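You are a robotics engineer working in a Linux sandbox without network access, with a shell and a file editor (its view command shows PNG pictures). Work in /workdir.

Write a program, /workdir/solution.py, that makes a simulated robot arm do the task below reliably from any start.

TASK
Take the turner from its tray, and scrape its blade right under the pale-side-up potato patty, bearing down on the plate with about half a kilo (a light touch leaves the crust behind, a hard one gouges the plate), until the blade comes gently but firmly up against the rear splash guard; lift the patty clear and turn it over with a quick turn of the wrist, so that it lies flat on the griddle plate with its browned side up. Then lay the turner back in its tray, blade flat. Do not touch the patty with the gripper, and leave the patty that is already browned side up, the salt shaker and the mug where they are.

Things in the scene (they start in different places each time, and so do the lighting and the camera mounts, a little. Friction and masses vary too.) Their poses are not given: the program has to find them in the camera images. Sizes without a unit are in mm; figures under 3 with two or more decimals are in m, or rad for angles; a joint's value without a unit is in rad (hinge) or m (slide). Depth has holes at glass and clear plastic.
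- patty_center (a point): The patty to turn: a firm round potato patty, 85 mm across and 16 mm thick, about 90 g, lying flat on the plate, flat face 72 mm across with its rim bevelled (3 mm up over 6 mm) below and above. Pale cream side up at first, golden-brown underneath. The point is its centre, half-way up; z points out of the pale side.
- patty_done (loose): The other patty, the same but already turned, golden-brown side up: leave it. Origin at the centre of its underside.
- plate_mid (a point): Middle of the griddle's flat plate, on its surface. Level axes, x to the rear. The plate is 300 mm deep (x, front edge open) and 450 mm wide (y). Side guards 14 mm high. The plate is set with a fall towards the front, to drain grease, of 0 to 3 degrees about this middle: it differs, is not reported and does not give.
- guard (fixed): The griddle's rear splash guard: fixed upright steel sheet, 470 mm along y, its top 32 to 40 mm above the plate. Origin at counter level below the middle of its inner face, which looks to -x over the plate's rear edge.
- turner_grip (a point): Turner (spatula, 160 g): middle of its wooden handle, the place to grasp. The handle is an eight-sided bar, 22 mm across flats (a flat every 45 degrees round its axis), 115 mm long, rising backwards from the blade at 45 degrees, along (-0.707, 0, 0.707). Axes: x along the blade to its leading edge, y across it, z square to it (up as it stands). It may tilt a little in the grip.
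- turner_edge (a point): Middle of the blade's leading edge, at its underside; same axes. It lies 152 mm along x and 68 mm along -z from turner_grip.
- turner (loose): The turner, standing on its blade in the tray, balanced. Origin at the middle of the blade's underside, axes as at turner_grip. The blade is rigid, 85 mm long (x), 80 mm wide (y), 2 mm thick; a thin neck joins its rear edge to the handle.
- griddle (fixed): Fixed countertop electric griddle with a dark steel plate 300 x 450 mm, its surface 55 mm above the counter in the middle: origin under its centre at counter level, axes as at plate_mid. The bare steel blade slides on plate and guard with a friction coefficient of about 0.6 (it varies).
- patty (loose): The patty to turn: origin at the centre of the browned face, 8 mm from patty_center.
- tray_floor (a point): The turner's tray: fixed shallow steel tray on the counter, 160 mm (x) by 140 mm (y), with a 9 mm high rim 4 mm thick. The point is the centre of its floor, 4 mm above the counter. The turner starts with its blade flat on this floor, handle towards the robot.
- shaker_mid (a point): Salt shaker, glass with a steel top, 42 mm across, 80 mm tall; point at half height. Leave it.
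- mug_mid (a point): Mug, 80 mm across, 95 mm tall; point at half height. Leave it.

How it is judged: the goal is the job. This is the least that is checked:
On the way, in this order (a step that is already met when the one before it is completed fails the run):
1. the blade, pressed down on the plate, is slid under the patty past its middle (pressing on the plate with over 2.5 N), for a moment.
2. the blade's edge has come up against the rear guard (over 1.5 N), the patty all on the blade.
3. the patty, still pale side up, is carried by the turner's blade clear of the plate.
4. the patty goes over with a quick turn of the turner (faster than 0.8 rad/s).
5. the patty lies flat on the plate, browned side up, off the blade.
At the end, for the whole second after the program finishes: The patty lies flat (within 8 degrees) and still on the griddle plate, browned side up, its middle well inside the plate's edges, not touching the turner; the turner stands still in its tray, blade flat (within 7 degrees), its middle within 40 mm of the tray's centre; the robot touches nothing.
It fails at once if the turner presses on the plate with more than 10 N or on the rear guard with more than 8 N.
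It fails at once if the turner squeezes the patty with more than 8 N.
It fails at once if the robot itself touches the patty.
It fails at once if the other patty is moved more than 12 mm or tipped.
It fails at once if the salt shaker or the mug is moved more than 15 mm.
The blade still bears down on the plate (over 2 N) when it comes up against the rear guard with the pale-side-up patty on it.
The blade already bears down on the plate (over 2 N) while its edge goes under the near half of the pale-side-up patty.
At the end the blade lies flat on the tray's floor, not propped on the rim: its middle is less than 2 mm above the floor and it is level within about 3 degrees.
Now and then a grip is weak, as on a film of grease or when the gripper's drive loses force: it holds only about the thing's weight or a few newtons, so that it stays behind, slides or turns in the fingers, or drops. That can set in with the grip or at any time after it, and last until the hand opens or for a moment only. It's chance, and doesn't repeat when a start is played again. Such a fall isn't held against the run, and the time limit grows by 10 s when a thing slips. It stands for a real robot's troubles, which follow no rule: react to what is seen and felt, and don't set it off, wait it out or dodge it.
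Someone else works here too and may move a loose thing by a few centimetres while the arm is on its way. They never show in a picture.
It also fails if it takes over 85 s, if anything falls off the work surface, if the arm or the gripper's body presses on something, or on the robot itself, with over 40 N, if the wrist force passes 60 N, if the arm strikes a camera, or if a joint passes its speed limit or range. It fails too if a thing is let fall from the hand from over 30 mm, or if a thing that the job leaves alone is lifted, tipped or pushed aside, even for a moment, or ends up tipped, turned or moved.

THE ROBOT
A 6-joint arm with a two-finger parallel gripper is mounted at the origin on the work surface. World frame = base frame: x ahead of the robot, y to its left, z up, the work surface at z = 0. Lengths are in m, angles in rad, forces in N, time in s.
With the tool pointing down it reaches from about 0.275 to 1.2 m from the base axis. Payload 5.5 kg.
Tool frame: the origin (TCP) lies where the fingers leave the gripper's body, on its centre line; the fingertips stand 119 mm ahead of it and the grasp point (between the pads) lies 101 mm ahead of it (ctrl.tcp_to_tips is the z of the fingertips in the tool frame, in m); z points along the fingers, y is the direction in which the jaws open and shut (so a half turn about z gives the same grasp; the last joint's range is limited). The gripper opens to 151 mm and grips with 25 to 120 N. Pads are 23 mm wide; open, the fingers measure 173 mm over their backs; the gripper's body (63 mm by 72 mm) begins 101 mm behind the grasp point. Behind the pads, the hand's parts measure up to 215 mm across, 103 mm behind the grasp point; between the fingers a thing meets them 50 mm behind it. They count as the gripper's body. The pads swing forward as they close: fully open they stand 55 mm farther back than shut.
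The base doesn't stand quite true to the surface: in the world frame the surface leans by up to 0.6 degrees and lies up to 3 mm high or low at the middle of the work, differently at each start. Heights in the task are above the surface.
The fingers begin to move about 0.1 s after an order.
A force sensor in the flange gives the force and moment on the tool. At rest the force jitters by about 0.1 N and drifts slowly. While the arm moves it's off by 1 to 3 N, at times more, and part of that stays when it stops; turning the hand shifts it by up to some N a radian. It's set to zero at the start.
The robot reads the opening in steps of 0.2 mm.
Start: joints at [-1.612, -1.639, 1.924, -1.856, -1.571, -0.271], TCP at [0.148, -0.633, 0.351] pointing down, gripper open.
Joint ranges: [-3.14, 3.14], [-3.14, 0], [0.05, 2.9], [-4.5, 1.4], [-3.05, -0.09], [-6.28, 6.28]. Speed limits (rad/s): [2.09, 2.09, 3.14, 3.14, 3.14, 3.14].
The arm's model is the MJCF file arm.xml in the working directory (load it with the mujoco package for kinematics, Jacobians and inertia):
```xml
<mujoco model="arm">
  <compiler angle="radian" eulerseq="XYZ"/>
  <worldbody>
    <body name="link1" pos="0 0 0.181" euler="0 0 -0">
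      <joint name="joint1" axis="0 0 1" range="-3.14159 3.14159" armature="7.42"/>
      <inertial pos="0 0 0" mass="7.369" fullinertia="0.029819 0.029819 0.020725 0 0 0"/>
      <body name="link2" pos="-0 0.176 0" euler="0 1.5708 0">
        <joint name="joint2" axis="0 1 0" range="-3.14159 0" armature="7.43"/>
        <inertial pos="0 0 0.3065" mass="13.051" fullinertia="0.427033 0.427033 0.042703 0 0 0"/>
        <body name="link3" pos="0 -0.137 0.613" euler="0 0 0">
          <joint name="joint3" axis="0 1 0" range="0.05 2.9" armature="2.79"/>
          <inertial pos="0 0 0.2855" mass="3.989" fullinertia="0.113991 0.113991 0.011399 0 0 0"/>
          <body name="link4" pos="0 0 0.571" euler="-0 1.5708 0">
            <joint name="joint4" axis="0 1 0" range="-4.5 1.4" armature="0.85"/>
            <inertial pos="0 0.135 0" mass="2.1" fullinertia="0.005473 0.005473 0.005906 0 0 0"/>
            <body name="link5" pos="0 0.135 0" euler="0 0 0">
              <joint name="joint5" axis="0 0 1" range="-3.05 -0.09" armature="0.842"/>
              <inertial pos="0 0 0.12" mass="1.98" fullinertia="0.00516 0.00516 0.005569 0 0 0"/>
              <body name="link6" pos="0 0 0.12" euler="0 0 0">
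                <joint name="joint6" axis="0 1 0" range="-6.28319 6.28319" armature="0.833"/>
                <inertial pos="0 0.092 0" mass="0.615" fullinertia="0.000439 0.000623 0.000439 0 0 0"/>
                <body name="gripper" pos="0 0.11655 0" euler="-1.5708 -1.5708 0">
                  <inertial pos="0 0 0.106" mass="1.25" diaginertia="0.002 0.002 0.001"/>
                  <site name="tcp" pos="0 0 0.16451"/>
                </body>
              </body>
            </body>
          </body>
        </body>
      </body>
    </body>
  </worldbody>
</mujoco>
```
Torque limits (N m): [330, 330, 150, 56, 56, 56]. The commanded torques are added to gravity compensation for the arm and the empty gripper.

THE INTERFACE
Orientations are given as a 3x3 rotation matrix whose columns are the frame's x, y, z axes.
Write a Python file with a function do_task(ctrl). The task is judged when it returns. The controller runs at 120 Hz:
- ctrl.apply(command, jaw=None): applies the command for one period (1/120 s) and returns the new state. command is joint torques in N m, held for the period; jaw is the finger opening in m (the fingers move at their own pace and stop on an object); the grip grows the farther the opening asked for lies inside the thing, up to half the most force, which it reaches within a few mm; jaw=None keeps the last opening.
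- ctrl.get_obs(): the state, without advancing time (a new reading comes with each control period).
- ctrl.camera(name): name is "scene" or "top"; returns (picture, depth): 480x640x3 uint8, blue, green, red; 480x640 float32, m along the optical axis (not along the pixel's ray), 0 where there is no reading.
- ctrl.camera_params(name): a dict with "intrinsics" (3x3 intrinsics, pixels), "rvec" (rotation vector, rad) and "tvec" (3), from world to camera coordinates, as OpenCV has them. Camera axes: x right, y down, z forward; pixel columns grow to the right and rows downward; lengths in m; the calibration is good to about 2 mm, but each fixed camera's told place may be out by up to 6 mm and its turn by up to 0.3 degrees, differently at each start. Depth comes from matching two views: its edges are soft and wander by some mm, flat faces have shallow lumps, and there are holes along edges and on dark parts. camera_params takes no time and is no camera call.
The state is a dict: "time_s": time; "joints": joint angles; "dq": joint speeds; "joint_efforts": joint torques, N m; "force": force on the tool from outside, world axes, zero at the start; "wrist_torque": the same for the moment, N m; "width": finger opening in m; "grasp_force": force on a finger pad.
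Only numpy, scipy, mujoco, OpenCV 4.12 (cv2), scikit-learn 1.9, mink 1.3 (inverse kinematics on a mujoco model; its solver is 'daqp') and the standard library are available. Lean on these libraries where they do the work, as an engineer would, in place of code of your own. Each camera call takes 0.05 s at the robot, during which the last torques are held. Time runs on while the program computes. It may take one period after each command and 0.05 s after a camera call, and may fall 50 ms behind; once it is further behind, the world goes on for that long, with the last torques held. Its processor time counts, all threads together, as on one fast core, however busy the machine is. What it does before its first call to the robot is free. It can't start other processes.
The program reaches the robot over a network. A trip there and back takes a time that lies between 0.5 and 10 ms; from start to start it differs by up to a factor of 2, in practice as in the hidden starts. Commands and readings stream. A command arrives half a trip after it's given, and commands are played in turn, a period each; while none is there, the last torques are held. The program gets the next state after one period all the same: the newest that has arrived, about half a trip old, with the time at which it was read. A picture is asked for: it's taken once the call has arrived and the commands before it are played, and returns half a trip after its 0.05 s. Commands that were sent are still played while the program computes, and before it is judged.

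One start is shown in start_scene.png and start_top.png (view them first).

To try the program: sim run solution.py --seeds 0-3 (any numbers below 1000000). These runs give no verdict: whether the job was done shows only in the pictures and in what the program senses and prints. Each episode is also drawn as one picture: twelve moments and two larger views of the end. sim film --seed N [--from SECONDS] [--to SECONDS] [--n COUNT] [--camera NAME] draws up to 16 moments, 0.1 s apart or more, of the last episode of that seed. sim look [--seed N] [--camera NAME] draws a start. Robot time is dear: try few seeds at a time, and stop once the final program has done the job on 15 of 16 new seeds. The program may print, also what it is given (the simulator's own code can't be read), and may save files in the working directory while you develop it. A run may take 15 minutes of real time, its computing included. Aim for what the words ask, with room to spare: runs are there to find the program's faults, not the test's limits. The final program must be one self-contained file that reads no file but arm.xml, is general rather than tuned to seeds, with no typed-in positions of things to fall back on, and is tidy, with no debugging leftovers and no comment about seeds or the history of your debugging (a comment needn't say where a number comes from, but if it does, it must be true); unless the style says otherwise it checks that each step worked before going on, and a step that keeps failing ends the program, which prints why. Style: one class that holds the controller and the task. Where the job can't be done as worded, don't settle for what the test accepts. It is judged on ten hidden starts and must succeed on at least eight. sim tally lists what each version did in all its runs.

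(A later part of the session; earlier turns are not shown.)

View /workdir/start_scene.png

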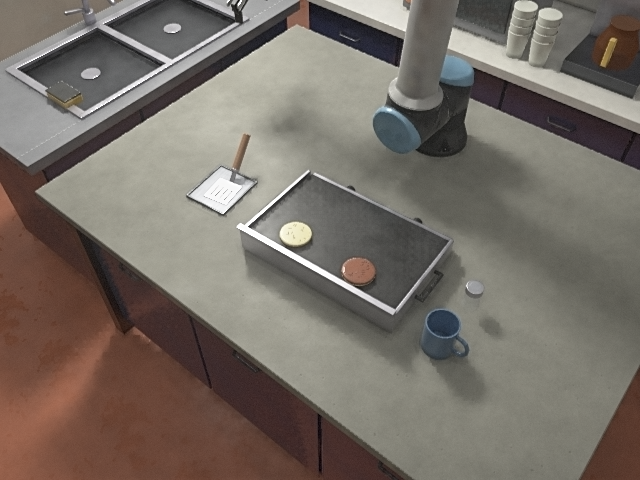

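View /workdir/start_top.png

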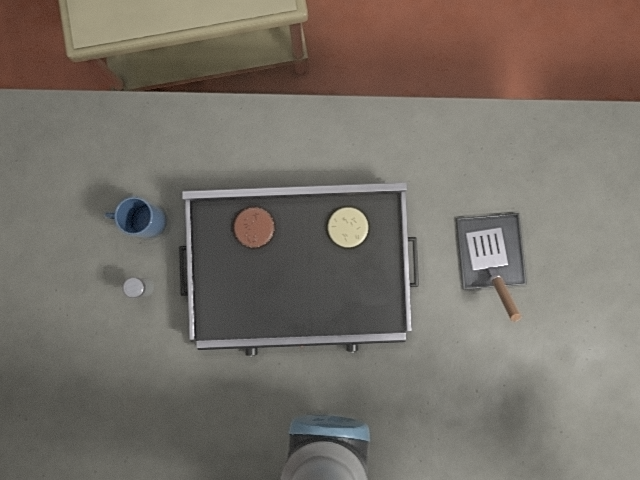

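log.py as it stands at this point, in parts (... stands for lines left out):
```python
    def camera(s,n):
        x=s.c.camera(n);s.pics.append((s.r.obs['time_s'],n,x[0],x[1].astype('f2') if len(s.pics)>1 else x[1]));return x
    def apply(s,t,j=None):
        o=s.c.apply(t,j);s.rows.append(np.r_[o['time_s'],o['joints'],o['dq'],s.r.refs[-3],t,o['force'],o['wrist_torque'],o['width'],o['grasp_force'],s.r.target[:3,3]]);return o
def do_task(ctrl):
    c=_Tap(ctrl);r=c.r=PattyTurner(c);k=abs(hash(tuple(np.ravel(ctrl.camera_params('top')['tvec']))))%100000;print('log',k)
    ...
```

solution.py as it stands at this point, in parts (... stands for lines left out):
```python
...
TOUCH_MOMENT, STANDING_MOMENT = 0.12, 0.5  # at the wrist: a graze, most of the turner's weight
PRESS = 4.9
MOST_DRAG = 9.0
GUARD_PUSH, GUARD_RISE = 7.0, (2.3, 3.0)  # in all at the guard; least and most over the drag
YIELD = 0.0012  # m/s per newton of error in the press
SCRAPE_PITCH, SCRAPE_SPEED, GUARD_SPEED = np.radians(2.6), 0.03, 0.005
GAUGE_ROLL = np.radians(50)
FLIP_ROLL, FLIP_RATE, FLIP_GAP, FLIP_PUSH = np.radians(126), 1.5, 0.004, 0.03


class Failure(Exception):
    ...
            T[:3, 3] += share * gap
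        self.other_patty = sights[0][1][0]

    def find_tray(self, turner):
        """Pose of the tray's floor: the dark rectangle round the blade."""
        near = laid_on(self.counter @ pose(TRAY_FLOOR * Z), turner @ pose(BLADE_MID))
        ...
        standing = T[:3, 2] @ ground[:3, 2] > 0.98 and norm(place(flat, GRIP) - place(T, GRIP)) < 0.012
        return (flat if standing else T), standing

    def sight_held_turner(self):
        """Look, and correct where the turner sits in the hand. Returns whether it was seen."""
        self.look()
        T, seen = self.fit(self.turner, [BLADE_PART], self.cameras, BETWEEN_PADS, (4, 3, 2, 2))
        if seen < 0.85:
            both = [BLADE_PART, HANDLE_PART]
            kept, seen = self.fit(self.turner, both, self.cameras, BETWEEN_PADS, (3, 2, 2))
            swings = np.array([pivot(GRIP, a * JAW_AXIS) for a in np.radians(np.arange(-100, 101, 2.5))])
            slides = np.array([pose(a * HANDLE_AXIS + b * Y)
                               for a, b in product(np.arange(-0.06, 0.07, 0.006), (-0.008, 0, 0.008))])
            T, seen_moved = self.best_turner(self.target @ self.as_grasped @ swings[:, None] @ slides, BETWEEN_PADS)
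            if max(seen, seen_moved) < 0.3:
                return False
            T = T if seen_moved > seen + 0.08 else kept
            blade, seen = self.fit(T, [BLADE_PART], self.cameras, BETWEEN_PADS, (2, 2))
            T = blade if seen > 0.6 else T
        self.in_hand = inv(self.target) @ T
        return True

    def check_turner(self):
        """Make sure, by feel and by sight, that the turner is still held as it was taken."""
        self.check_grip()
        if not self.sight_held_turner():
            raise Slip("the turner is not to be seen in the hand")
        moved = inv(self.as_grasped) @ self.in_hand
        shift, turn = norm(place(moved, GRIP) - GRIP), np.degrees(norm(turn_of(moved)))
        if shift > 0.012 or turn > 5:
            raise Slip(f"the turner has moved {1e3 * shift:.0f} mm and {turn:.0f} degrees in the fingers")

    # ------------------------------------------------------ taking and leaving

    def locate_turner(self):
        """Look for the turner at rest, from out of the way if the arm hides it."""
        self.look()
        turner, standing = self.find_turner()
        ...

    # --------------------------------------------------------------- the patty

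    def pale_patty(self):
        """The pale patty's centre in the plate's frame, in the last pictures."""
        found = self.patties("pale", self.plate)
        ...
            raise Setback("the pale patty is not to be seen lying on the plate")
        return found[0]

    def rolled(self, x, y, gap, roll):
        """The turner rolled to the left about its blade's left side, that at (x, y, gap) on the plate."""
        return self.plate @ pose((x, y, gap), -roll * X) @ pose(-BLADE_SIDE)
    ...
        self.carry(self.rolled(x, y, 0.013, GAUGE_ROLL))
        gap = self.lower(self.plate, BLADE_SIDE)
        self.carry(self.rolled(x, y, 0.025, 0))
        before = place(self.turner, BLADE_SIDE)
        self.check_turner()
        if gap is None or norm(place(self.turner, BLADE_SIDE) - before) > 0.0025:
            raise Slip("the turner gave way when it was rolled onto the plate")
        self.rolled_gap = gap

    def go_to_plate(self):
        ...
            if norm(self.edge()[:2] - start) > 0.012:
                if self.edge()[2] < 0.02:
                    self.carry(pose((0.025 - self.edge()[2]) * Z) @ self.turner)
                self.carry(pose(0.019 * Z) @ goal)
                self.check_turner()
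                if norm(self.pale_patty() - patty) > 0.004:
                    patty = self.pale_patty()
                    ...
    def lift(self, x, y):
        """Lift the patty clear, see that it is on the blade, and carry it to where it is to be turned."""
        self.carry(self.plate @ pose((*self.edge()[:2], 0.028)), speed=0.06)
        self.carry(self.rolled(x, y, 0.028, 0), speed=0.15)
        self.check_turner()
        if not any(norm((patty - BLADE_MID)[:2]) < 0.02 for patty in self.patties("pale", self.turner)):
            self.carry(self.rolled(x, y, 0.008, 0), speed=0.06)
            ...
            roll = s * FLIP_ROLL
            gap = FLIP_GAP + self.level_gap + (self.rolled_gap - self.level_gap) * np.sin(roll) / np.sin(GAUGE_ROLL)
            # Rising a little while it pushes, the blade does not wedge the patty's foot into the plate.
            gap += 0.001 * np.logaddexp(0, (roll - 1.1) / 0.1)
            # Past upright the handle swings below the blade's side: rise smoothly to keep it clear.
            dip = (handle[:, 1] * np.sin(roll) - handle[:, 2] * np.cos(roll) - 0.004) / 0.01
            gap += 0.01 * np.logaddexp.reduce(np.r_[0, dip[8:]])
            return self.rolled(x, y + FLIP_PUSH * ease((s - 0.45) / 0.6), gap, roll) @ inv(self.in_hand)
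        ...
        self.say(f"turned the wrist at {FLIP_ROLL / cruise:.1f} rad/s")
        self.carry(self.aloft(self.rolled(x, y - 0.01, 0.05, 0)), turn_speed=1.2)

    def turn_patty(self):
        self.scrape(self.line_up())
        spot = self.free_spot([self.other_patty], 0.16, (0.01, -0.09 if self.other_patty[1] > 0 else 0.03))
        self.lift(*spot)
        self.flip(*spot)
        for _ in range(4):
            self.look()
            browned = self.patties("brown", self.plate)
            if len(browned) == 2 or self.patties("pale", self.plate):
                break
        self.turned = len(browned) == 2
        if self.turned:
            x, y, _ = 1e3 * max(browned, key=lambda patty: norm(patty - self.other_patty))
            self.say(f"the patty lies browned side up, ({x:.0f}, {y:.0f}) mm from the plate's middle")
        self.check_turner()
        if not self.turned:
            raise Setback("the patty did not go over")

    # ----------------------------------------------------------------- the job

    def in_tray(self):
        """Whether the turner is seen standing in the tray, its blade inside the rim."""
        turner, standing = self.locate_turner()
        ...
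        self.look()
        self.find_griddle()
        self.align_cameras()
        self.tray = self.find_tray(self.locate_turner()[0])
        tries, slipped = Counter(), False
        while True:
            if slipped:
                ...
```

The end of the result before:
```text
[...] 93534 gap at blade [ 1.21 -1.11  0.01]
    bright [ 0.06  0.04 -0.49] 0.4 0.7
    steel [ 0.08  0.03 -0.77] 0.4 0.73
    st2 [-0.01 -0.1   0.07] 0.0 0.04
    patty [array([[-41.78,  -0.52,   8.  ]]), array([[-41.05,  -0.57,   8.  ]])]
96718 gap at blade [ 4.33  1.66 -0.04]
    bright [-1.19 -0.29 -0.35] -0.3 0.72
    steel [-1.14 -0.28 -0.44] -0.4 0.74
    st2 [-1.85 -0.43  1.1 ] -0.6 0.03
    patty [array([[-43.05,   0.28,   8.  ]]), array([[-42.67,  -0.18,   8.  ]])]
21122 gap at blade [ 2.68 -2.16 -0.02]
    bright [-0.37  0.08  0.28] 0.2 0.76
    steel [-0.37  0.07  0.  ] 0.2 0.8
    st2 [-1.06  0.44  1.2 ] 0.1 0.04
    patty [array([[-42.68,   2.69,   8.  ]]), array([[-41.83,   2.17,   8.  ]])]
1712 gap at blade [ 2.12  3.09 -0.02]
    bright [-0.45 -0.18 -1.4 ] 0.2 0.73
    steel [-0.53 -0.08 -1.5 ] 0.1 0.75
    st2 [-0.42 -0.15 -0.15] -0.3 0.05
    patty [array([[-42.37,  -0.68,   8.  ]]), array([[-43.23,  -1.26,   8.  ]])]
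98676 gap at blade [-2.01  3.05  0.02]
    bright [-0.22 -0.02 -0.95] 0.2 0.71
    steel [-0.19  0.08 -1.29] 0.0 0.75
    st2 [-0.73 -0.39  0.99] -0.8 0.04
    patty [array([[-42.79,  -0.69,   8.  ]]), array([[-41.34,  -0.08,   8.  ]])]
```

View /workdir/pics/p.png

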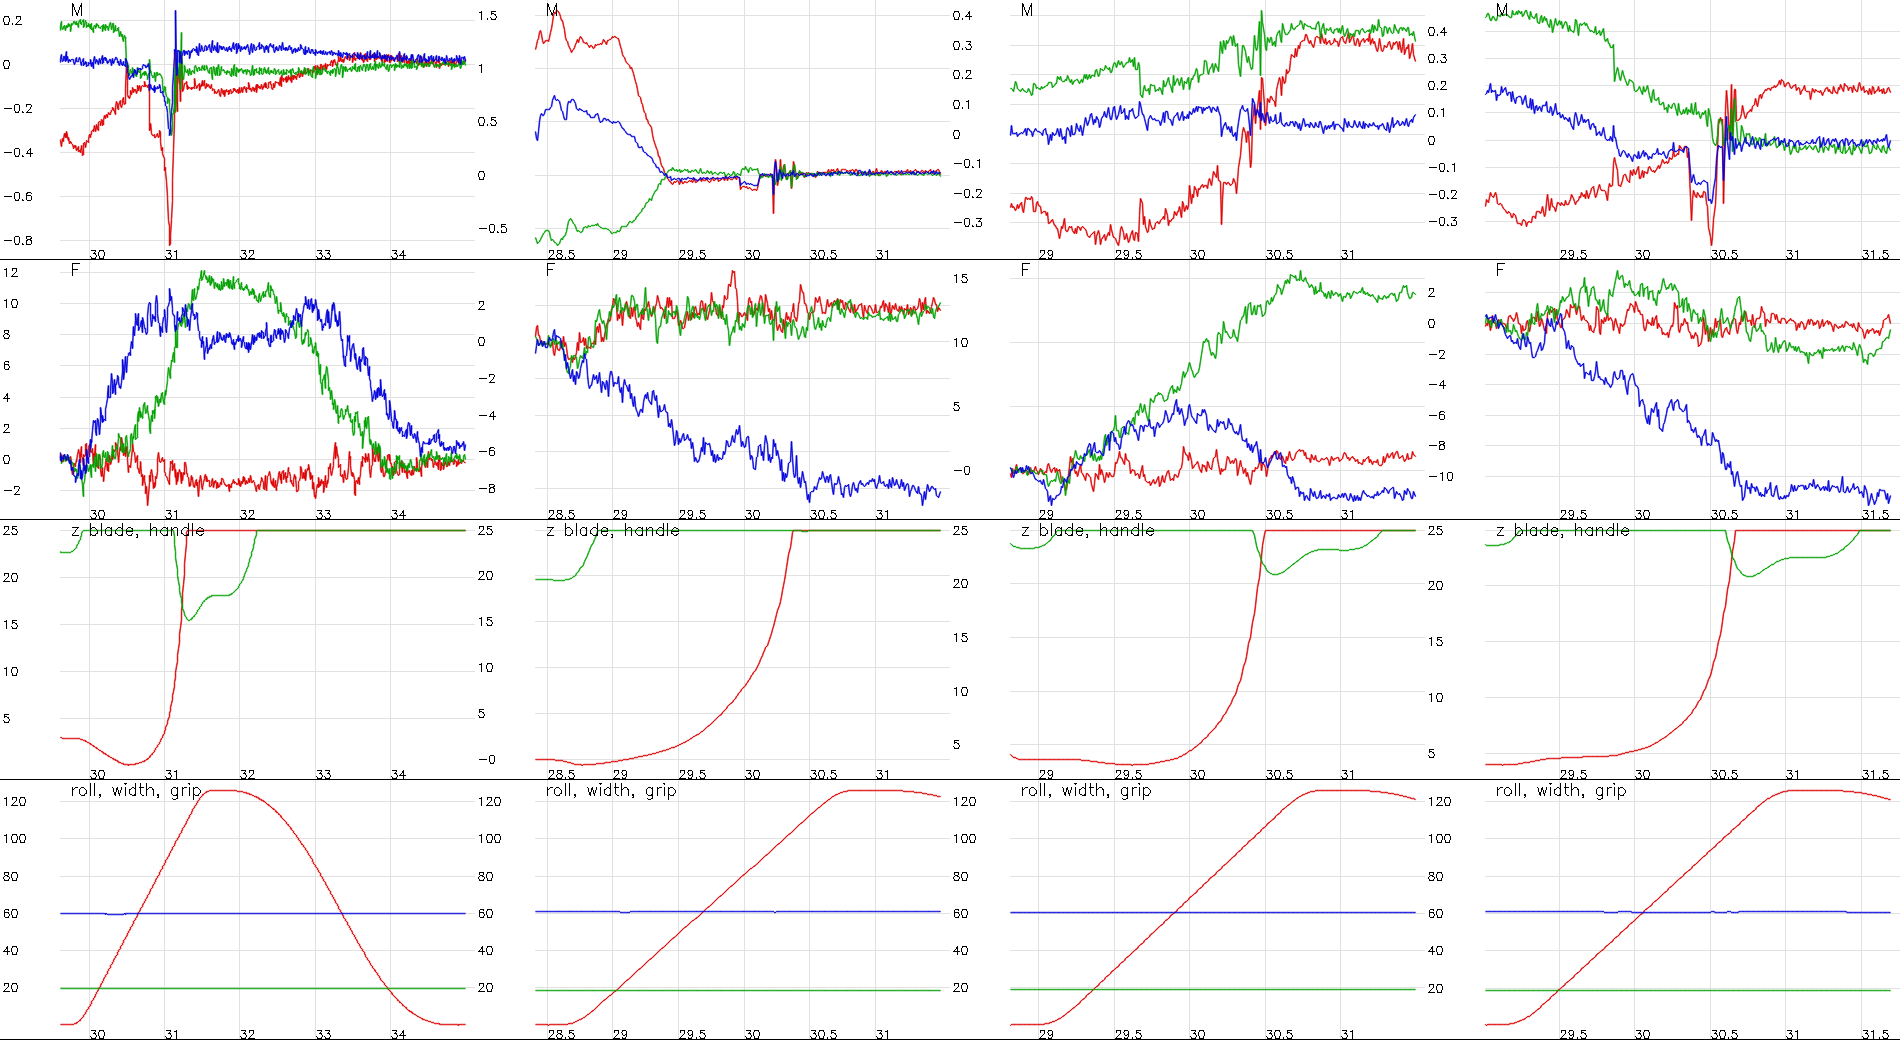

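```bash
cd /workdir; cat > ed.py <<'E'
s=open('solution.py').read()
def rep(a,b):
    global s
    assert s.count(a)==1,(a,s.count(a)); s=s.replace(a,b)
def span(a,b,new):
    global s
    i=s.index(a);j=s.index(b,i);s=s[:i]+new+s[j:]
def save():open('solution.py','w').write(s)
E
python - <<'E'
from ed import *
span("    def sight_held_turner","    # ------------------------------------------------------ taking",'''    def sight_held_turner(self):
        """Look, and correct where the turner sits in the hand. Returns whether it was seen."""
        def refine(guess):
            T, blade = self.fit(guess, [BLADE_PART], self.cameras, BETWEEN_PADS, (2, 2, 2))
            _, handle = self.fit(T, [HANDLE_PART], self.cameras, 0.1 * BETWEEN_PADS, (2, 2))
            return T, blade, 0.7 * blade + 0.3 * handle

        self.look()
        T, blade, score = refine(self.turner)
        if blade < 0.68:
            swings = np.array([pivot(GRIP, a * JAW_AXIS) for a in np.radians(np.arange(-100, 101, 2.5))])
            slides = np.array([pose(a * HANDLE_AXIS + b * Y)
                               for a, b in product(np.arange(-0.06, 0.07, 0.006), (-0.008, 0, 0.008))])
            guesses = self.target @ self.as_grasped @ swings[:, None] @ slides
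            moved, _, moved_score = refine(self.best_turner(guesses, BETWEEN_PADS)[0])
            if moved_score > score + 0.08:
                T, score = moved, moved_score
        if score > 0.3:
            self.in_hand = inv(self.target) @ T
        return score > 0.3

    def check_turner(self, tolerance=0.012):
        """Make sure, by feel and by sight, that the turner has not moved in the fingers."""
        self.check_grip()
        before = place(self.in_hand, BLADE_MID)
        if not self.sight_held_turner():
            raise Slip("the turner is not to be seen in the hand")
        shift = norm(place(self.in_hand, BLADE_MID) - before)
        turn = np.degrees(norm(turn_of(inv(self.as_grasped) @ self.in_hand)))
        if shift > tolerance or turn > 6:
            raise Slip(f"the turner has moved {1e3 * shift:.0f} mm and {turn:.0f} degrees in the fingers")

''')
span("        before = place(self.turner, BLADE_SIDE)\n","        self.rolled_gap = gap",'''        self.check_turner(0.003)
        if gap is None:
            raise Slip("the turner gave way when it was rolled onto the plate")
''')
rep("""0.028, 0), speed=0.15)
        self.check_turner()""","""0.028, 0), speed=0.15)
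        self.check_turner(0.0035)""")
rep("""                self.carry(pose(0.019 * Z) @ goal)
                self.check_turner()""","""                self.carry(pose(0.019 * Z) @ goal)
                self.check_turner(0.005)""")
rep("= 7.0, (2.3, 3.0)","= 6.6, (2.2, 2.8)")
rep("0.001 * np.logaddexp(0, (roll - 1.1) / 0.1)","0.0015 * np.logaddexp(0, (roll - 0.95) / 0.1)")
rep("np.cos(roll) - 0.004) / 0.01","np.cos(roll) - 0.012) / 0.01")
rep("1.5, 0.004, 0.03\n","1.5, 0.004, 0.033\n")
rep("    def find_tray(",'''    def align_on_blade(self, turner):
        """Turn the scene camera's view about the patties until it also agrees on the blade."""
        turner, seen_above = self.fit(turner, [BLADE_PART], [self.top], SLIDING, (3, 2, 2))
        centre = self.plate @ pose(self.other_patty[0] * X)
        outline = local(centre, place(turner, BLADE)), "bright"
        turned, seen = self.fit(centre, [outline], [self.scene], 0.01 * np.eye(6)[[3, 5]], (4, 3, 2, 2))
        if min(seen, seen_above) > 0.7:
            self.scene.pose = centre @ inv(turned) @ self.scene.pose

    def find_tray(''')
rep("""        self.tray = self.find_tray(self.locate_turner()[0])
""","""        turner, _ = self.locate_turner()
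        self.align_on_blade(turner)
        self.tray = self.find_tray(turner)
""")
save()
E
cat solution.py e3.py log.py > t.py; sim run t.py --seeds 8-15 > o.txt; cat o.txt | grep -v -E "drawn|printed|turner None"
```

```text
seed 8: ran (43.83 s, 0.07 s of it while the program computed)
  peaks (forces smoothed over 0.04 s; joint_speed as a share of its limit): {'wrist_N': 7.66, 'joint_speed': 0.87}
    log 2290
      1.3 s     turner (array([-5.6, -8.5,  0. ]), array([-0. , -0. , -4.1])) True
      3.6 s     turner (array([-5.7, -8.5, -0. ]), array([-0. , -0. , -3.9])) True
      6.8 s     sight True [1.8 1.2 1.1] -1.5 seen 1.00
      6.8 s  holding the turner
     10.0 s     sight True [ 3.  -0.5  0.4] -1.1 seen 1.00
     12.9 s     touch 2.0
     14.5 s     sight True [ 3.1 -0.4  0.4] -0.9 seen 1.00
     15.5 s     sight True [ 2.7 -0.3  0.7] -1.0 seen 1.00
     17.2 s     touch 0.7
     17.4 s     scrape [ 0.073 -0.109  0.008] other [0.072 0.099 0.008]
     24.4 s  at the guard: pressed with 3.9 to 5.2 N, drag 3.7 N, push 6.9 N
     25.5 s     stop [ 147.9 -108.9   -0.4]
     27.7 s     sight True [ 2.3 -0.5 -0.4] -0.9 seen 0.75
     30.8 s  turned the wrist at 1.2 rad/s
     34.6 s  the patty lies browned side up, (-41, -37) mm from the plate's middle
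     34.9 s     sight True [3.  4.9 1.7] 1.1 seen 1.00
     36.8 s     sight True [2.3 6.4 2.3] 1.5 seen 1.00
     37.9 s     sight True [2.4 6.2 2.1] 0.7 seen 1.00
     39.8 s     touch 0.2
     42.3 s     turner (array([-0.4, -0.2,  0. ]), array([-0. , -0. ,  1.7])) True
     42.3 s  done: the turner stands in its tray
     42.3 s     end [array([0.072, 0.099, 0.008]), array([-0.041, -0.037,  0.008])]
seed 9: ran (43.45 s, 0.05 s of it while the program computed)
  peaks (forces smoothed over 0.04 s; joint_speed as a share of its limit): {'wrist_N': 7.45, 'joint_speed': 0.88}
    log 32388
      1.3 s     turner (array([14.6, 12.7,  0. ]), array([-0. ,  0. ,  5.2])) True
      3.7 s     turner (array([14.6, 12.8, -0. ]), array([0. , 0. , 5.2])) True
      6.9 s     sight True [1.8 0.2 0.7] -1.5 seen 1.00
      6.9 s  holding the turner
      9.8 s     sight True [2.4 0.1 1. ] -0.9 seen 0.98
     13.3 s     touch -3.6
     14.8 s     sight True [2.4 0.1 0.9] -0.9 seen 0.98
     15.8 s     sight True [2.2 0.  1. ] -0.9 seen 1.00
     17.5 s     touch -0.1
     17.8 s     scrape [ 0.069 -0.09   0.008] other [0.07  0.098 0.008]
     24.9 s  at the guard: pressed with 3.8 to 5.4 N, drag 3.2 N, push 6.4 N
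     25.9 s     stop [147.5 -89.8  -0.5]
     28.2 s     sight True [ 1.9  0.4 -0.8] -0.3 seen 0.73
     31.1 s  turned the wrist at 1.3 rad/s
     34.4 s  the patty lies browned side up, (-40, -32) mm from the plate's middle
     34.7 s     sight True [2.5 4.8 1.4] 1.2 seen 1.00
     36.3 s     sight True [1.9 5.2 0.7] 1.0 seen 0.89
     37.4 s     sight True [2.  5.1 1.4] 0.8 seen 1.00
     39.5 s     touch -0.9
     42.0 s     turner (array([-0.1,  0.6,  0. ]), array([-0. , -0. ,  1.2])) True
     42.0 s  done: the turner stands in its tray
     42.0 s     end [array([0.07 , 0.098, 0.008]), array([-0.04 , -0.032,  0.008])]
seed 10: ran (44.3 s, 0.07 s of it while the program computed)
  peaks (forces smoothed over 0.04 s; joint_speed as a share of its limit): {'wrist_N': 7.36, 'joint_speed': 0.87}
    log 47847
      1.3 s     turner (array([-8.4, 10.4,  0. ]), array([ 0. ,  0. , -2.2])) True
      3.6 s     turner (array([-8.4, 10.4, -0. ]), array([ 0. , -0. , -2.4])) True
      6.8 s     sight True [ 0.3 -0.1 -0. ] -0.8 seen 1.00
      6.8 s  holding the turner
      9.7 s     sight True [ 1.1 -0.2 -1.3] -0.6 seen 1.00
     13.1 s     touch -3.4
     14.7 s     sight True [ 1.1 -0.1 -1.2] -0.7 seen 1.00
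     16.0 s     sight True [ 2. -0. -1.] -0.2 seen 1.00
     18.0 s     touch -2.5
     18.3 s     scrape [0.08  0.114 0.008] other [ 0.083 -0.092  0.008]
     25.0 s  at the guard: pressed with 4.0 to 5.8 N, drag 3.5 N, push 6.6 N
     26.1 s     stop [148.2 113.9  -2.9]
     28.5 s     sight True [ 0.8 -0.4 -2. ] -0.2 seen 0.75
     31.3 s  turned the wrist at 1.4 rad/s
     34.6 s  the patty lies browned side up, (-20, 121) mm from the plate's middle
     35.0 s     sight True [ 1.3  4.1 -0.8] 1.4 seen 1.00
     37.1 s     sight True [ 0.2  3.7 -1.5] 1.8 seen 0.84
     38.2 s     sight True [ 0.3  4.1 -0.7] 1.6 seen 1.00
     40.3 s     touch -1.0
     42.8 s     turner (array([-0.2,  0.7, -0. ]), array([ 0. , -0. ,  0.4])) True
     42.8 s  done: the turner stands in its tray
     42.8 s     end [array([ 0.083, -0.092,  0.008]), array([-0.02 ,  0.121,  0.008])]
seed 11: ran (43.73 s, 0.07 s of it while the program computed)
  peaks (forces smoothed over 0.04 s; joint_speed as a share of its limit): {'wrist_N': 7.5, 'joint_speed': 0.88}
    log 73204
      1.3 s     turner (array([-0.5, -1.9,  0. ]), array([-0., -0.,  2.])) True
      3.6 s     turner (array([-0.5, -1.8,  0. ]), array([-0. , -0. ,  1.9])) True
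      6.8 s     sight True [-0.2  0.8  0.3] -2.0 seen 1.00
      6.8 s  holding the turner
      9.9 s     sight True [-0.  -0.5  1.4] -1.0 seen 1.00
     12.8 s     touch 2.5
     14.4 s     sight True [-0.  -0.5  1.3] -0.9 seen 1.00
     15.7 s     sight True [-0.5 -0.9  0.9] -0.7 seen 1.00
     17.4 s     touch 0.7
     17.6 s     scrape [0.091 0.103 0.008] other [ 0.085 -0.106  0.008]
     24.0 s  at the guard: pressed with 3.9 to 5.6 N, drag 3.8 N, push 6.7 N
     25.0 s     stop [148.3 103.4   0.6]
     27.3 s     sight True [-0.7 -0.7  0.8] -0.6 seen 0.77
     30.3 s  turned the wrist at 1.3 rad/s
     34.0 s  the patty lies browned side up, (-6, 105) mm from the plate's middle
     34.4 s     sight True [-0.7  3.7  0.6] 1.0 seen 1.00
     36.7 s     sight True [-0.5  5.4 -0.9] 0.9 seen 0.89
     37.8 s     sight True [-0.7  5.1 -1.3] 0.3 seen 1.00
     39.7 s     touch -0.2
     42.2 s     turner (array([-0.3,  0. ,  0. ]), array([-0. ,  0. ,  1.4])) True
     42.2 s  done: the turner stands in its tray
     42.2 s     end [array([ 0.085, -0.106,  0.008]), array([-0.006,  0.105,  0.008])]
seed 12: ran (45.03 s)
  peaks (forces smoothed over 0.04 s; joint_speed as a share of its limit): {'wrist_N': 7.78, 'joint_speed': 0.87}
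    log 87283
      1.2 s     turner (array([12.1,  7.4,  0. ]), array([0. , 0. , 6.2])) True
      3.6 s     turner (array([12.1,  7.4,  0. ]), array([0. , 0. , 6.1])) True
      6.8 s     sight True [1.3 0.9 0.4] -0.8 seen 1.00
      6.8 s  holding the turner
     10.1 s     sight True [ 1.5 -0.5 -1.1] -0.6 seen 0.98
     13.6 s     touch -3.3
     15.1 s     sight True [ 1.6 -0.5 -1.1] -0.7 seen 0.98
     16.4 s     sight True [ 2. -1. -1.] -0.5 seen 0.98
     18.3 s     touch -1.4
     18.6 s     scrape [0.09  0.11  0.008] other [ 0.072 -0.107  0.008]
     25.0 s  at the guard: pressed with 3.8 to 5.7 N, drag 4.2 N, push 6.9 N
     26.0 s     stop [147.8 110.4  -2.2]
     28.4 s     sight True [ 1.4 -1.9 -2.6] -0.3 seen 0.79
     31.3 s  turned the wrist at 1.3 rad/s
     35.0 s  the patty lies browned side up, (-5, 122) mm from the plate's middle
     35.3 s     sight True [ 2.   3.6 -0.5] 1.4 seen 0.98
     37.9 s     sight True [ 1.2  4.5 -0.9] 1.8 seen 0.92
     39.0 s     sight True [1.3 5.6 1.3] 1.0 seen 1.00
     41.0 s     touch -0.5
     43.5 s     turner (array([ 0.2,  0.1, -0. ]), array([0. , 0. , 1.1])) True
     43.5 s  done: the turner stands in its tray
     43.5 s     end [array([ 0.072, -0.107,  0.008]), array([-0.005,  0.122,  0.008])]
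seed 13: ran (43.97 s)
  peaks (forces smoothed over 0.04 s; joint_speed as a share of its limit): {'wrist_N': 7.1, 'joint_speed': 0.88}
    log 81406
      1.2 s     turner (array([14.7,  1.4, -0. ]), array([-0., -0.,  7.])) True
      3.8 s     turner (array([14.7,  1.5, -0. ]), array([-0. , -0. ,  6.9])) True
      6.9 s     sight True [1.2 0.4 0.6] -1.1 seen 1.00
      6.9 s  holding the turner
     10.2 s     sight True [0.8 0.1 0.1] -0.8 seen 1.00
     13.5 s     touch -2.0
     15.0 s     sight True [0.9 0.2 0.1] -0.7 seen 1.00
     16.4 s     sight True [ 0.9 -0.1 -0. ] -0.4 seen 1.00
     18.2 s     touch -0.3
     18.4 s     scrape [0.09  0.114 0.008] other [ 0.071 -0.102  0.008]
     24.7 s  at the guard: pressed with 3.8 to 5.6 N, drag 3.4 N, push 6.2 N
     25.7 s     stop [147.4 114.4  -1.1]
     28.1 s     sight True [ 0.6  0.6 -0. ] -0.4 seen 0.76
     30.9 s  turned the wrist at 1.5 rad/s
     34.0 s  the patty lies browned side up, (-36, 114) mm from the plate's middle
     34.4 s     sight True [1.2 7.2 1.1] 2.5 seen 1.00
     36.8 s     sight True [1.2 8.2 1.1] 2.3 seen 0.98
     38.0 s     sight True [1.3 8.2 1.2] 2.2 seen 1.00
     40.0 s     touch -0.5
     42.5 s     turner (array([0.2, 0.2, 0. ]), array([-0. , -0. ,  0.9])) True
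     42.5 s  done: the turner stands in its tray
     42.5 s     end [array([ 0.071, -0.102,  0.008]), array([-0.037,  0.114,  0.008])]
seed 14: stopped at 58.20 s: the program stopped with an error, or used up its computing time (58.2 s, 0.07 s of it while the program computed)
  peaks (forces smoothed over 0.04 s; joint_speed as a share of its limit): {'wrist_N': 7.62, 'joint_speed': 0.87}
    Traceback (most recent call last):
      File "/workdir/t.py", line 908, in do_task
        finally: _pk.dump(dict(rows=np.array(c.rows),pics=c.pics,cams={v.name:(v.K,v.pose) for v in r.cameras},tray=r.tray,plate=r.plate,counter=r.counter,in_hand=getattr(r,"ih",None),extra=getattr(r,'extra',None)),open(f'data/log_{k}.pkl','wb'))
                 ~~~~~~~~^^^^^^^^^^^^^^^^^^^^^^^^^^^^^^^^^^^^^^^^^^^^^^^^^^^^^^^^^^^^^^^^^^^^^^^^^^^^^^^^^^^^^^^^^^^^^^^^^^^^^^^^^^^^^^^^^^^^^^^^^^^^^^^^^^^^^^^^^^^^^^^^^^^^^^^^^^^^^^^^^^^^^^^^^^^^^^^^^^^^^^^^^^^^^^^^^^^^^^^^^^^^^^^^^^^^^^^^^^^^^
    OSError: [Errno 27] File too large
    log 55432
      1.3 s     turner (array([ 4.5, -4.1,  0. ]), array([-0. ,  0. , -6.3])) True
      3.7 s     turner (array([ 4.5, -4. ,  0. ]), array([-0. , -0. , -6.4])) True
      6.9 s     sight True [-0.4  1.   0.8] -1.6 seen 0.98
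      6.9 s  holding the turner
     10.0 s     sight True [-1.4  1.1 -0.1] -0.7 seen 0.98
     12.6 s     touch 5.3
     14.3 s     sight True [-1.3 11.9 -1.1] 3.9 seen 0.97
     14.3 s  the turner has moved 11 mm and 4 degrees in the fingers
     14.7 s     sight True [-1.3 11.9 -1.1] 3.9 seen 0.97
     16.7 s     touch -0.7
     19.2 s     turner (array([-16.4, 377.6,  49.6]), array([-0.1, -2. ,  1.7])) True
     20.1 s     turner (array([-16.4, 377.6,  49.6]), array([-0.1, -2. ,  1.6])) True
     23.1 s     sight True [-0.5  0.5 -0.9] -0.3 seen 0.97
     23.1 s  holding the turner
     24.6 s     sight True [-0.6  0.3 -0.4] -0.7 seen 0.98
     28.0 s     touch -3.3
     29.6 s     sight True [-0.6  0.5 -0.2] -0.7 seen 0.98
     30.9 s     sight True [-1.   0.9 -0.7] -0.4 seen 0.97
     32.8 s     touch -1.6
     33.0 s     scrape [0.081 0.102 0.008] other [ 0.085 -0.093  0.008]
     39.8 s  at the guard: pressed with 3.9 to 5.6 N, drag 4.3 N, push 6.9 N
     40.8 s     stop [148.1 102.3  -2.1]
     43.1 s     sight True [-1.1  0.  -1.6] 0.1 seen 0.76
     46.0 s  turned the wrist at 1.3 rad/s
     49.4 s  the patty lies browned side up, (-15, 118) mm from the plate's middle
     49.9 s     sight True [-1.1  6.  -0.7] 2.0 seen 0.97
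     52.4 s     sight True [ 0.5  5.9 -2.1] 2.4 seen 0.63
     53.5 s     sight True [ 0.2  5.5 -1.7] 1.5 seen 0.97
     55.5 s     touch -1.0
     58.0 s     turner (array([0.2, 0. , 0. ]), array([-0. , -0. ,  0.8])) True
     58.0 s  done: the turner stands in its tray
     58.0 s     end [array([ 0.085, -0.093,  0.008]), array([-0.015,  0.118,  0.008])]
seed 15: ran (44.98 s)
  peaks (forces smoothed over 0.04 s; joint_speed as a share of its limit): {'wrist_N': 7.37, 'joint_speed': 0.87}
    log 76683
      1.2 s     turner (array([ 0.1, 11.2,  0. ]), array([-0. ,  0. ,  3.4])) True
      3.7 s     turner (array([ 0.1, 11.2,  0. ]), array([-0. , -0. ,  3.4])) True
      6.8 s     sight True [-0.2  0.8 -0.2] -1.0 seen 0.98
      6.8 s  holding the turner
      9.9 s     sight True [-0.8  0.1 -0.5] -1.1 seen 0.98
     13.4 s     touch -3.1
     14.9 s     sight True [-0.9  0.2 -0.5] -1.0 seen 0.98
     16.3 s     sight True [-1.   0.5 -0.9] -0.8 seen 0.98
     18.3 s     touch -2.5
     18.5 s     scrape [0.08  0.115 0.008] other [ 0.082 -0.087  0.008]
     25.2 s  at the guard: pressed with 3.9 to 5.8 N, drag 3.6 N, push 6.6 N
     26.2 s     stop [147.5 114.3  -2.9]
     28.7 s     sight True [-1.  -0.3 -2.3] -0.6 seen 0.79
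     31.6 s  turned the wrist at 1.4 rad/s
     35.0 s  the patty lies browned side up, (-25, 120) mm from the plate's middle
     35.3 s     sight True [-1.   4.6 -0.9] 1.0 seen 0.97
     37.8 s     sight True [-0.2  4.  -2.8] 1.2 seen 0.66
     38.9 s     sight True [-0.5  4.8 -1.2] 0.7 seen 0.98
     41.0 s     touch -0.9
     43.5 s     turner (array([-0. ,  0.2, -0. ]), array([-0. ,  0. ,  1.1])) True
     43.5 s  done: the turner stands in its tray
     43.5 s     end [array([ 0.082, -0.087,  0.008]), array([-0.025,  0.12 ,  0.008])]
8 run
```

```bash
cd /workdir; rm data/log_*; python - <<'E'
from ed import *
span("    def pale_patty","    def rolled",'''    def count_patties(self):
        """Note how the patties lie in the last pictures; returns the pale one's centre, if it is seen."""
        pale, browned = (self.patties(colour, self.plate) for colour in ("pale", "brown"))
        if pale and len(browned) == 1:
            self.other_patty = browned[0]
        self.turned = len(browned) == 2 and not pale
        if self.turned:
            x, y, _ = 1e3 * max(browned, key=lambda patty: norm(patty - self.other_patty))
            self.say(f"the patty lies browned side up, ({x:.0f}, {y:.0f}) mm from the plate's middle")
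        return pale[0] if pale else None

    def pale_patty(self):
        patty = self.count_patties()
        if patty is None:
            raise Setback("no patty is to be seen lying pale side up")
        return patty

''')
span("    def turn_patty","    # ----------------------------------------------------------------- the job",'''    def turn_patty(self):
        if self.count_patties() is None and not self.turned:
            # The turner may hide the patty, or prop it up.
            self.carry(self.aloft(self.turner), speed=0.06)
            self.carry(self.aloft(self.tray))
            self.check_turner()
        if self.turned:
            return
        self.scrape(self.line_up())
        spot = self.free_spot([self.other_patty], 0.16, (0.01, -0.09 if self.other_patty[1] > 0 else 0.01))
        self.lift(*spot)
        self.flip(*spot)
        for _ in range(4):  # it may need a moment to settle
            self.look()
            if self.count_patties() is not None or self.turned:
                break
        self.check_turner()
        if not self.turned:
            raise Setback("the patty did not go over")

''')
save()
E
sed -i 's/pics=c.pics,/pics=c.pics[-30:],/; s/        o=s.c.apply(t,j);/        f=FAULT.get(s.k);tt=s.r.obs["time_s"]\n        if f and f[0]<tt<f[0]+f[1]:j=max(j,f[2])\n        o=s.c.apply(t,j);/; s/print(.log.,k)/print("log",k,FAULT.get(k));c.k=k/' log.py
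echo 'FAULT={2290:(8.3,.3,.024),32388:(21,.25,.023),47847:(27.2,.15,.0225),73204:(29.3,.2,.023),87283:(32,.6,.05),81406:(35.6,.6,.05)}' > f.py
cat solution.py e3.py f.py log.py > t.py; sim run t.py --seeds 8-13 > o.txt; cat o.txt | grep -v -E "printed|turner None|^ +[0-6]\.[0-9] s"
```

```text
seed 8: ran (43.88 s)
  peaks (forces smoothed over 0.04 s; joint_speed as a share of its limit): {'wrist_N': 7.94, 'joint_speed': 0.88}
    log 2290 (8.3, 0.3, 0.024)
     10.0 s     sight True [ 5.5 -7.6 -5.8] -4.3 seen 1.00
     12.9 s     touch 1.5
     14.4 s     sight True [ 5.3 -7.6 -6.3] -4.2 seen 1.00
     15.4 s     sight True [ 5.  -7.6 -6. ] -4.3 seen 1.00
     16.9 s     touch 2.6
     17.2 s     scrape [ 0.073 -0.109  0.008] other [0.072 0.099 0.008]
     24.6 s  at the guard: pressed with 2.4 to 5.2 N, drag 3.8 N, push 7.0 N
     25.7 s     stop [ 147.  -108.8   -0.3]
     27.9 s     sight True [ 5.1 -8.  -6.1] -4.3 seen 0.73
     31.0 s  turned the wrist at 1.2 rad/s
     34.6 s  the patty lies browned side up, (-39, -36) mm from the plate's middle
     34.9 s     sight True [ 7.  -0.7 -2.8] -1.5 seen 1.00
     36.8 s     sight True [ 6.4  1.  -2.1] -0.8 seen 1.00
     38.0 s     sight True [ 6.5  0.7 -2.4] -1.4 seen 1.00
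     39.9 s     touch 0.2
     42.4 s     turner (array([-0.4,  0.2,  0. ]), array([-0. ,  0. ,  1.6])) True
     42.4 s  done: the turner stands in its tray
     42.4 s     end [array([0.072, 0.099, 0.008]), array([-0.039, -0.036,  0.008])]
seed 9: ran (54.28 s)
  peaks (forces smoothed over 0.04 s; joint_speed as a share of its limit): {'wrist_N': 7.67, 'joint_speed': 0.88}
    log 32388 (21, 0.25, 0.023)
      8.1 s     sight True [ 3.3 -0.5 -1.4] -1.4 seen 0.97
      9.2 s     sight True [ 3.4 -0.4 -0.6] -1.6 seen 1.00
     11.2 s     touch -1.1
     13.7 s     turner (array([0. , 0.5, 0. ]), array([-0. , -0. ,  1.1])) True
     14.7 s     turner (array([-0. ,  0.5,  0. ]), array([ 0. , -0. ,  1.1])) True
     17.9 s     sight True [1.7 0.2 0.4] -1.7 seen 1.00
     17.9 s  holding the turner
     20.8 s     sight True [ 2.6 -0.2  0.8] -1.1 seen 0.98
     24.2 s     touch -2.3
     25.7 s     sight True [ 2.9  0.3 -0.7] -1.2 seen 0.98
     26.7 s     sight True [ 2.7  0.1 -1.1] -1.1 seen 1.00
     28.4 s     touch 0.6
     28.6 s     scrape [ 0.069 -0.09   0.008] other [0.07  0.098 0.008]
     35.7 s  at the guard: pressed with 3.8 to 5.4 N, drag 3.1 N, push 6.4 N
     36.8 s     stop [147.6 -89.8   0.2]
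     39.0 s     sight True [ 2.4  0.1 -3. ] -0.7 seen 0.72
     41.9 s  turned the wrist at 1.3 rad/s
     45.2 s  the patty lies browned side up, (-39, -31) mm from the plate's middle
     45.5 s     sight True [ 3.6  4.6 -0.1] 0.9 seen 0.99
     47.1 s     sight True [ 3.   5.  -0.5] 1.0 seen 0.88
     48.2 s     sight True [3.1 4.9 0. ] 0.6 seen 1.00
     50.3 s     touch -1.0
     52.8 s     turner (array([-0. ,  0.7,  0. ]), array([-0. , -0. ,  1.3])) True
     52.8 s  done: the turner stands in its tray
     52.8 s     end [array([0.07 , 0.098, 0.008]), array([-0.038, -0.031,  0.008])]
seed 10: ran (89.3 s)
  peaks (forces smoothed over 0.04 s; joint_speed as a share of its limit): {'wrist_N': 7.37, 'joint_speed': 0.87}
    log 47847 (27.2, 0.15, 0.0225)
      9.6 s     sight True [ 1.  -0.3 -1.3] -0.7 seen 1.00
     12.4 s     touch 3.4
     14.1 s     sight True [ 1.3  8.7 -1.6] 2.6 seen 1.00
     14.1 s  the turner has moved 9 mm and 3 degrees in the fingers
     14.5 s     sight True [ 1.2  8.7 -1.6] 2.5 seen 1.00
     16.6 s     touch -1.9
     19.1 s     turner (array([ 28.6, 325.4,  49.4]), array([-0.2, -2.2, -7.4])) True
     20.0 s     turner (array([ 28.6, 325.4,  49.4]), array([-0.2, -2.2, -7.4])) True
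     23.0 s     sight True [ 0.5  0.  -1.4] -0.6 seen 1.00
     23.0 s  holding the turner
     24.4 s     sight True [ 0.4 -0.2 -1.6] -0.8 seen 1.00
     27.5 s     touch 1.0
     29.2 s     sight True [-0.1  5.6 -2.7] 1.0 seen 0.99
     29.2 s  the turner has moved 6 mm and 1 degrees in the fingers
     29.5 s     sight True [ 0.8  5.6 -1.4] 1.6 seen 1.00
     31.7 s     touch -2.0
     34.2 s     turner (array([ 28.1, 322.3,  49.4]), array([-0.2, -2.2, -8.4])) True
     35.1 s     turner (array([ 28.1, 322.4,  49.4]), array([-0.2, -2.2, -8.4])) True
     38.1 s     sight True [ 0.7 -0.1 -1. ] -0.6 seen 1.00
     38.1 s  holding the turner
     39.5 s     sight True [ 0.7 -0.3 -1.1] -0.7 seen 1.00
     42.4 s     touch 2.4
     44.1 s     sight True [ 0.9  7.7 -1. ] 2.0 seen 1.00
     44.1 s  the turner has moved 8 mm and 2 degrees in the fingers
     44.5 s     sight True [ 0.9  7.7 -1.1] 2.1 seen 1.00
     46.6 s     touch -1.9
     49.1 s     turner (array([ 27.9, 324.5,  49.4]), array([-0.2, -2.2, -8. ])) True
     50.0 s     turner (array([ 27.9, 324.5,  49.4]), array([-0.2, -2.2, -7.9])) True
     53.0 s     sight True [ 0.5  0.1 -1.3] -0.4 seen 1.00
     53.0 s  holding the turner
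     54.5 s     sight True [ 0.4 -0.2 -1.6] -0.6 seen 1.00
     57.9 s     touch -3.4
     59.5 s     sight True [ 0.5  0.  -1.4] -0.8 seen 1.00
     60.8 s     sight True [ 1.3  0.1 -1.1] -0.1 seen 1.00
     62.8 s     touch -2.2
     63.0 s     scrape [0.08  0.114 0.008] other [ 0.083 -0.092  0.008]
     69.8 s  at the guard: pressed with 3.9 to 5.6 N, drag 3.5 N, push 6.5 N
     70.8 s     stop [148.3 113.9  -2.7]
     73.4 s     sight True [ 0.1 -0.1 -2.2] 0.0 seen 0.69
     76.3 s  turned the wrist at 1.4 rad/s
     79.7 s  the patty lies browned side up, (-30, 107) mm from the plate's middle
     80.0 s     sight True [ 0.8  4.1 -0.9] 1.2 seen 1.00
     82.1 s     sight True [-0.1  3.8 -0.8] 1.6 seen 0.86
     83.2 s     sight True [ 0.   4.1 -0.4] 1.5 seen 1.00
     85.3 s     touch -1.1
     87.8 s     turner (array([-0.2,  0.7, -0. ]), array([-0. ,  0. ,  0.4])) True
     87.8 s  done: the turner stands in its tray
     87.8 s     end [array([ 0.083, -0.092,  0.008]), array([-0.03 ,  0.107,  0.008])]
seed 11: ran (54.52 s, 0.07 s of it while the program computed)
  peaks (forces smoothed over 0.04 s; joint_speed as a share of its limit): {'wrist_N': 7.58, 'joint_speed': 0.88}
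    log 73204 (29.3, 0.2, 0.023)
      9.9 s     sight True [-0.1 -0.5  1.4] -0.9 seen 1.00
     12.8 s     touch 2.5
     14.3 s     sight True [-0.1 -0.5  1.3] -0.8 seen 1.00
     15.6 s     sight True [-0.5 -1.   0.8] -0.7 seen 1.00
     17.3 s     touch 0.6
     17.6 s     scrape [0.091 0.103 0.008] other [ 0.084 -0.106  0.008]
     24.0 s  at the guard: pressed with 3.9 to 5.6 N, drag 3.8 N, push 6.6 N
     25.0 s     stop [148.3 103.3   0.6]
     27.3 s     sight True [-0.8 -0.7  0.6] -0.5 seen 0.78
     30.3 s  turned the wrist at 1.3 rad/s
     34.0 s  the patty lies browned side up, (9, 107) mm from the plate's middle
     34.0 s  the handle is not between the fingers
     36.7 s     turner (array([-267.3,  609.3,   15.6]), array([53. , 93.7, 17.9])) False
     37.1 s     turner (array([-267.3,  607.4,   13. ]), array([52.2, 94.9, 13.8])) False
     41.1 s     turner (array([-285.9,  597.8,    0.2]), array([ 45.6, 107.3, -30.6])) False
     45.7 s     turner (array([-266.8,  610.3,   18. ]), array([53.5, 92.2, 21.5])) False
     50.3 s     turner (array([-115.2,  448.6,  110.5]), array([-64.9, -28.5, -26.3])) False
    Traceback (most recent call last):
      File "/workdir/t.py", line 921, in do_task
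        try: main(r)
             ~~~~^^^
      File "/workdir/t.py", line 906, in main
        r.run();r.say(f"   end {r.patties('brown',r.plate)}");r.hold(.2)
        ~~~~~^^
      File "/workdir/t.py", line 878, in run
        action()
        ~~~~~~^^
      File "/workdir/t.py", line 611, in pick_up
        self.move(before)
        ~~~~~~~~~^^^^^^^^
      File "/workdir/t.py", line 239, in move
        raise Failure("the arm cannot reach where it has to go")
    program.Failure: the arm cannot reach where it has to go
seed 12: stopped at 44.34 s: the force at the wrist passed 60 N (44.34 s, 0.07 s of it while the program computed)
  peaks (forces smoothed over 0.04 s; joint_speed as a share of its limit): {'wrist_N': 60.84, 'joint_speed': 0.87}
    log 87283 (32, 0.6, 0.05)
     10.2 s     sight True [ 1.6 -0.5 -1.1] -0.6 seen 0.98
     13.6 s     touch -3.3
     15.2 s     sight True [ 1.6 -0.4 -1.2] -0.7 seen 0.98
     16.5 s     sight True [ 2.1 -1.  -1. ] -0.5 seen 0.98
     18.4 s     touch -1.5
     18.7 s     scrape [0.09  0.11  0.008] other [ 0.072 -0.107  0.008]
     25.1 s  at the guard: pressed with 3.8 to 5.7 N, drag 4.2 N, push 6.8 N
     26.1 s     stop [147.8 110.4  -2.2]
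     28.4 s     sight True [ 1.4 -1.8 -2.6] -0.2 seen 0.79
     31.4 s  turned the wrist at 1.3 rad/s
     35.1 s  the patty lies browned side up, (-4, 124) mm from the plate's middle
     35.1 s  the handle is not between the fingers
     37.8 s     turner (array([ 68.5, 550.3,  92.3]), array([-128.6,   24.6,    5.6])) False
     38.2 s     turner (array([ 68.5, 550.3,  92.1]), array([-128.6,   24.6,    5.6])) False
     43.4 s     turner (array([ 68.5, 550.3,  92.3]), array([-128.5,   24.4,    5.5])) False
seed 13: ran (85.53 s, 0.06 s of it while the program computed)
  peaks (forces smoothed over 0.04 s; joint_speed as a share of its limit): {'wrist_N': 7.14, 'joint_speed': 0.88}
    log 81406 (35.6, 0.6, 0.05)
      7.0 s     sight True [1.2 0.4 0.6] -1.2 seen 1.00
      7.0 s  holding the turner
     10.2 s     sight True [0.8 0.1 0.1] -0.8 seen 1.00
     13.6 s     touch -2.0
     15.1 s     sight True [0.9 0.2 0.2] -0.7 seen 1.00
     16.4 s     sight True [ 0.9 -0.1 -0.1] -0.5 seen 1.00
     18.2 s     touch -0.4
     18.5 s     scrape [0.09  0.114 0.008] other [ 0.071 -0.102  0.008]
     24.7 s  at the guard: pressed with 3.8 to 5.5 N, drag 3.4 N, push 6.2 N
     25.8 s     stop [147.4 114.3  -1.2]
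     28.1 s     sight True [ 0.6  0.5 -0.1] -0.5 seen 0.76
     30.9 s  turned the wrist at 1.5 rad/s
     34.1 s  the patty lies browned side up, (-33, 117) mm from the plate's middle
     34.4 s     sight True [1.2 7.6 1.3] 2.6 seen 1.00
     36.6 s  the turner was lost on the way to the tray
     39.2 s     turner (array([-47. ,  71.9,  18.7]), array([-23.8, -47.5,  77. ])) False
     39.6 s     turner (array([-144.8, -154.8,   98.6]), array([-82.1,   4.7, -94.8])) False
     44.4 s     turner (array([-51.7,  72.6,   9.8]), array([-33.9, -51.1,  82.5])) False
     50.1 s     turner (array([-138.4, -173. ,   52.8]), array([-85.2,  63.2, -57.2])) False
     57.7 s     turner (array([-47. ,  71.9,  18.3]), array([-24.4, -47.9,  77.2])) False
     60.8 s     turner (array([-47. ,  71.6,  17.5]), array([-24.6, -47.6,  77.2])) False
     63.8 s  holding the turner
     67.3 s     sight False [0. 0. 0.] 0.0 seen 0.02
     67.3 s  the turner was lost on the way to the tray
     67.9 s     sight False [0. 0. 0.] 0.0 seen 0.03
     70.4 s     turner (array([-26.5,  -3. ,   0. ]), array([ -0. ,   0. , -12.5])) True
     70.8 s     turner (array([-26.4,  -3.2,  -0. ]), array([ -0. ,  -0. , -12.9])) True
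     73.4 s     turner (array([-26.4,  -3. ,  -0. ]), array([ -0. ,  -0. , -12.8])) True
     76.5 s     sight True [0.4 0.8 1.2] -2.8 seen 0.99
     76.5 s  holding the turner
     78.4 s     sight True [0.7 1.  1.4] -2.3 seen 1.00
     79.6 s     sight True [0.8 1.3 1.8] -2.4 seen 0.95
     81.5 s     touch 0.0
     84.0 s     turner (array([ 0.3, -0.5,  0. ]), array([0. , 0. , 1.5])) True
     84.0 s  done: the turner stands in its tray
     84.0 s     end [array([ 0.071, -0.102,  0.008]), array([-0.033,  0.117,  0.008])]
seed 8 drawn, picture: /workdir/pics/film_32_8.png
seed 9 drawn, picture: /workdir/pics/film_32_9.png
seed 10 drawn, picture: /workdir/pics/film_32_10.png
seed 11 drawn, picture: /workdir/pics/film_32_11.png
seed 12 drawn, picture: /workdir/pics/film_32_12.png
seed 13 drawn, picture: /workdir/pics/film_32_13.png
6 run
```

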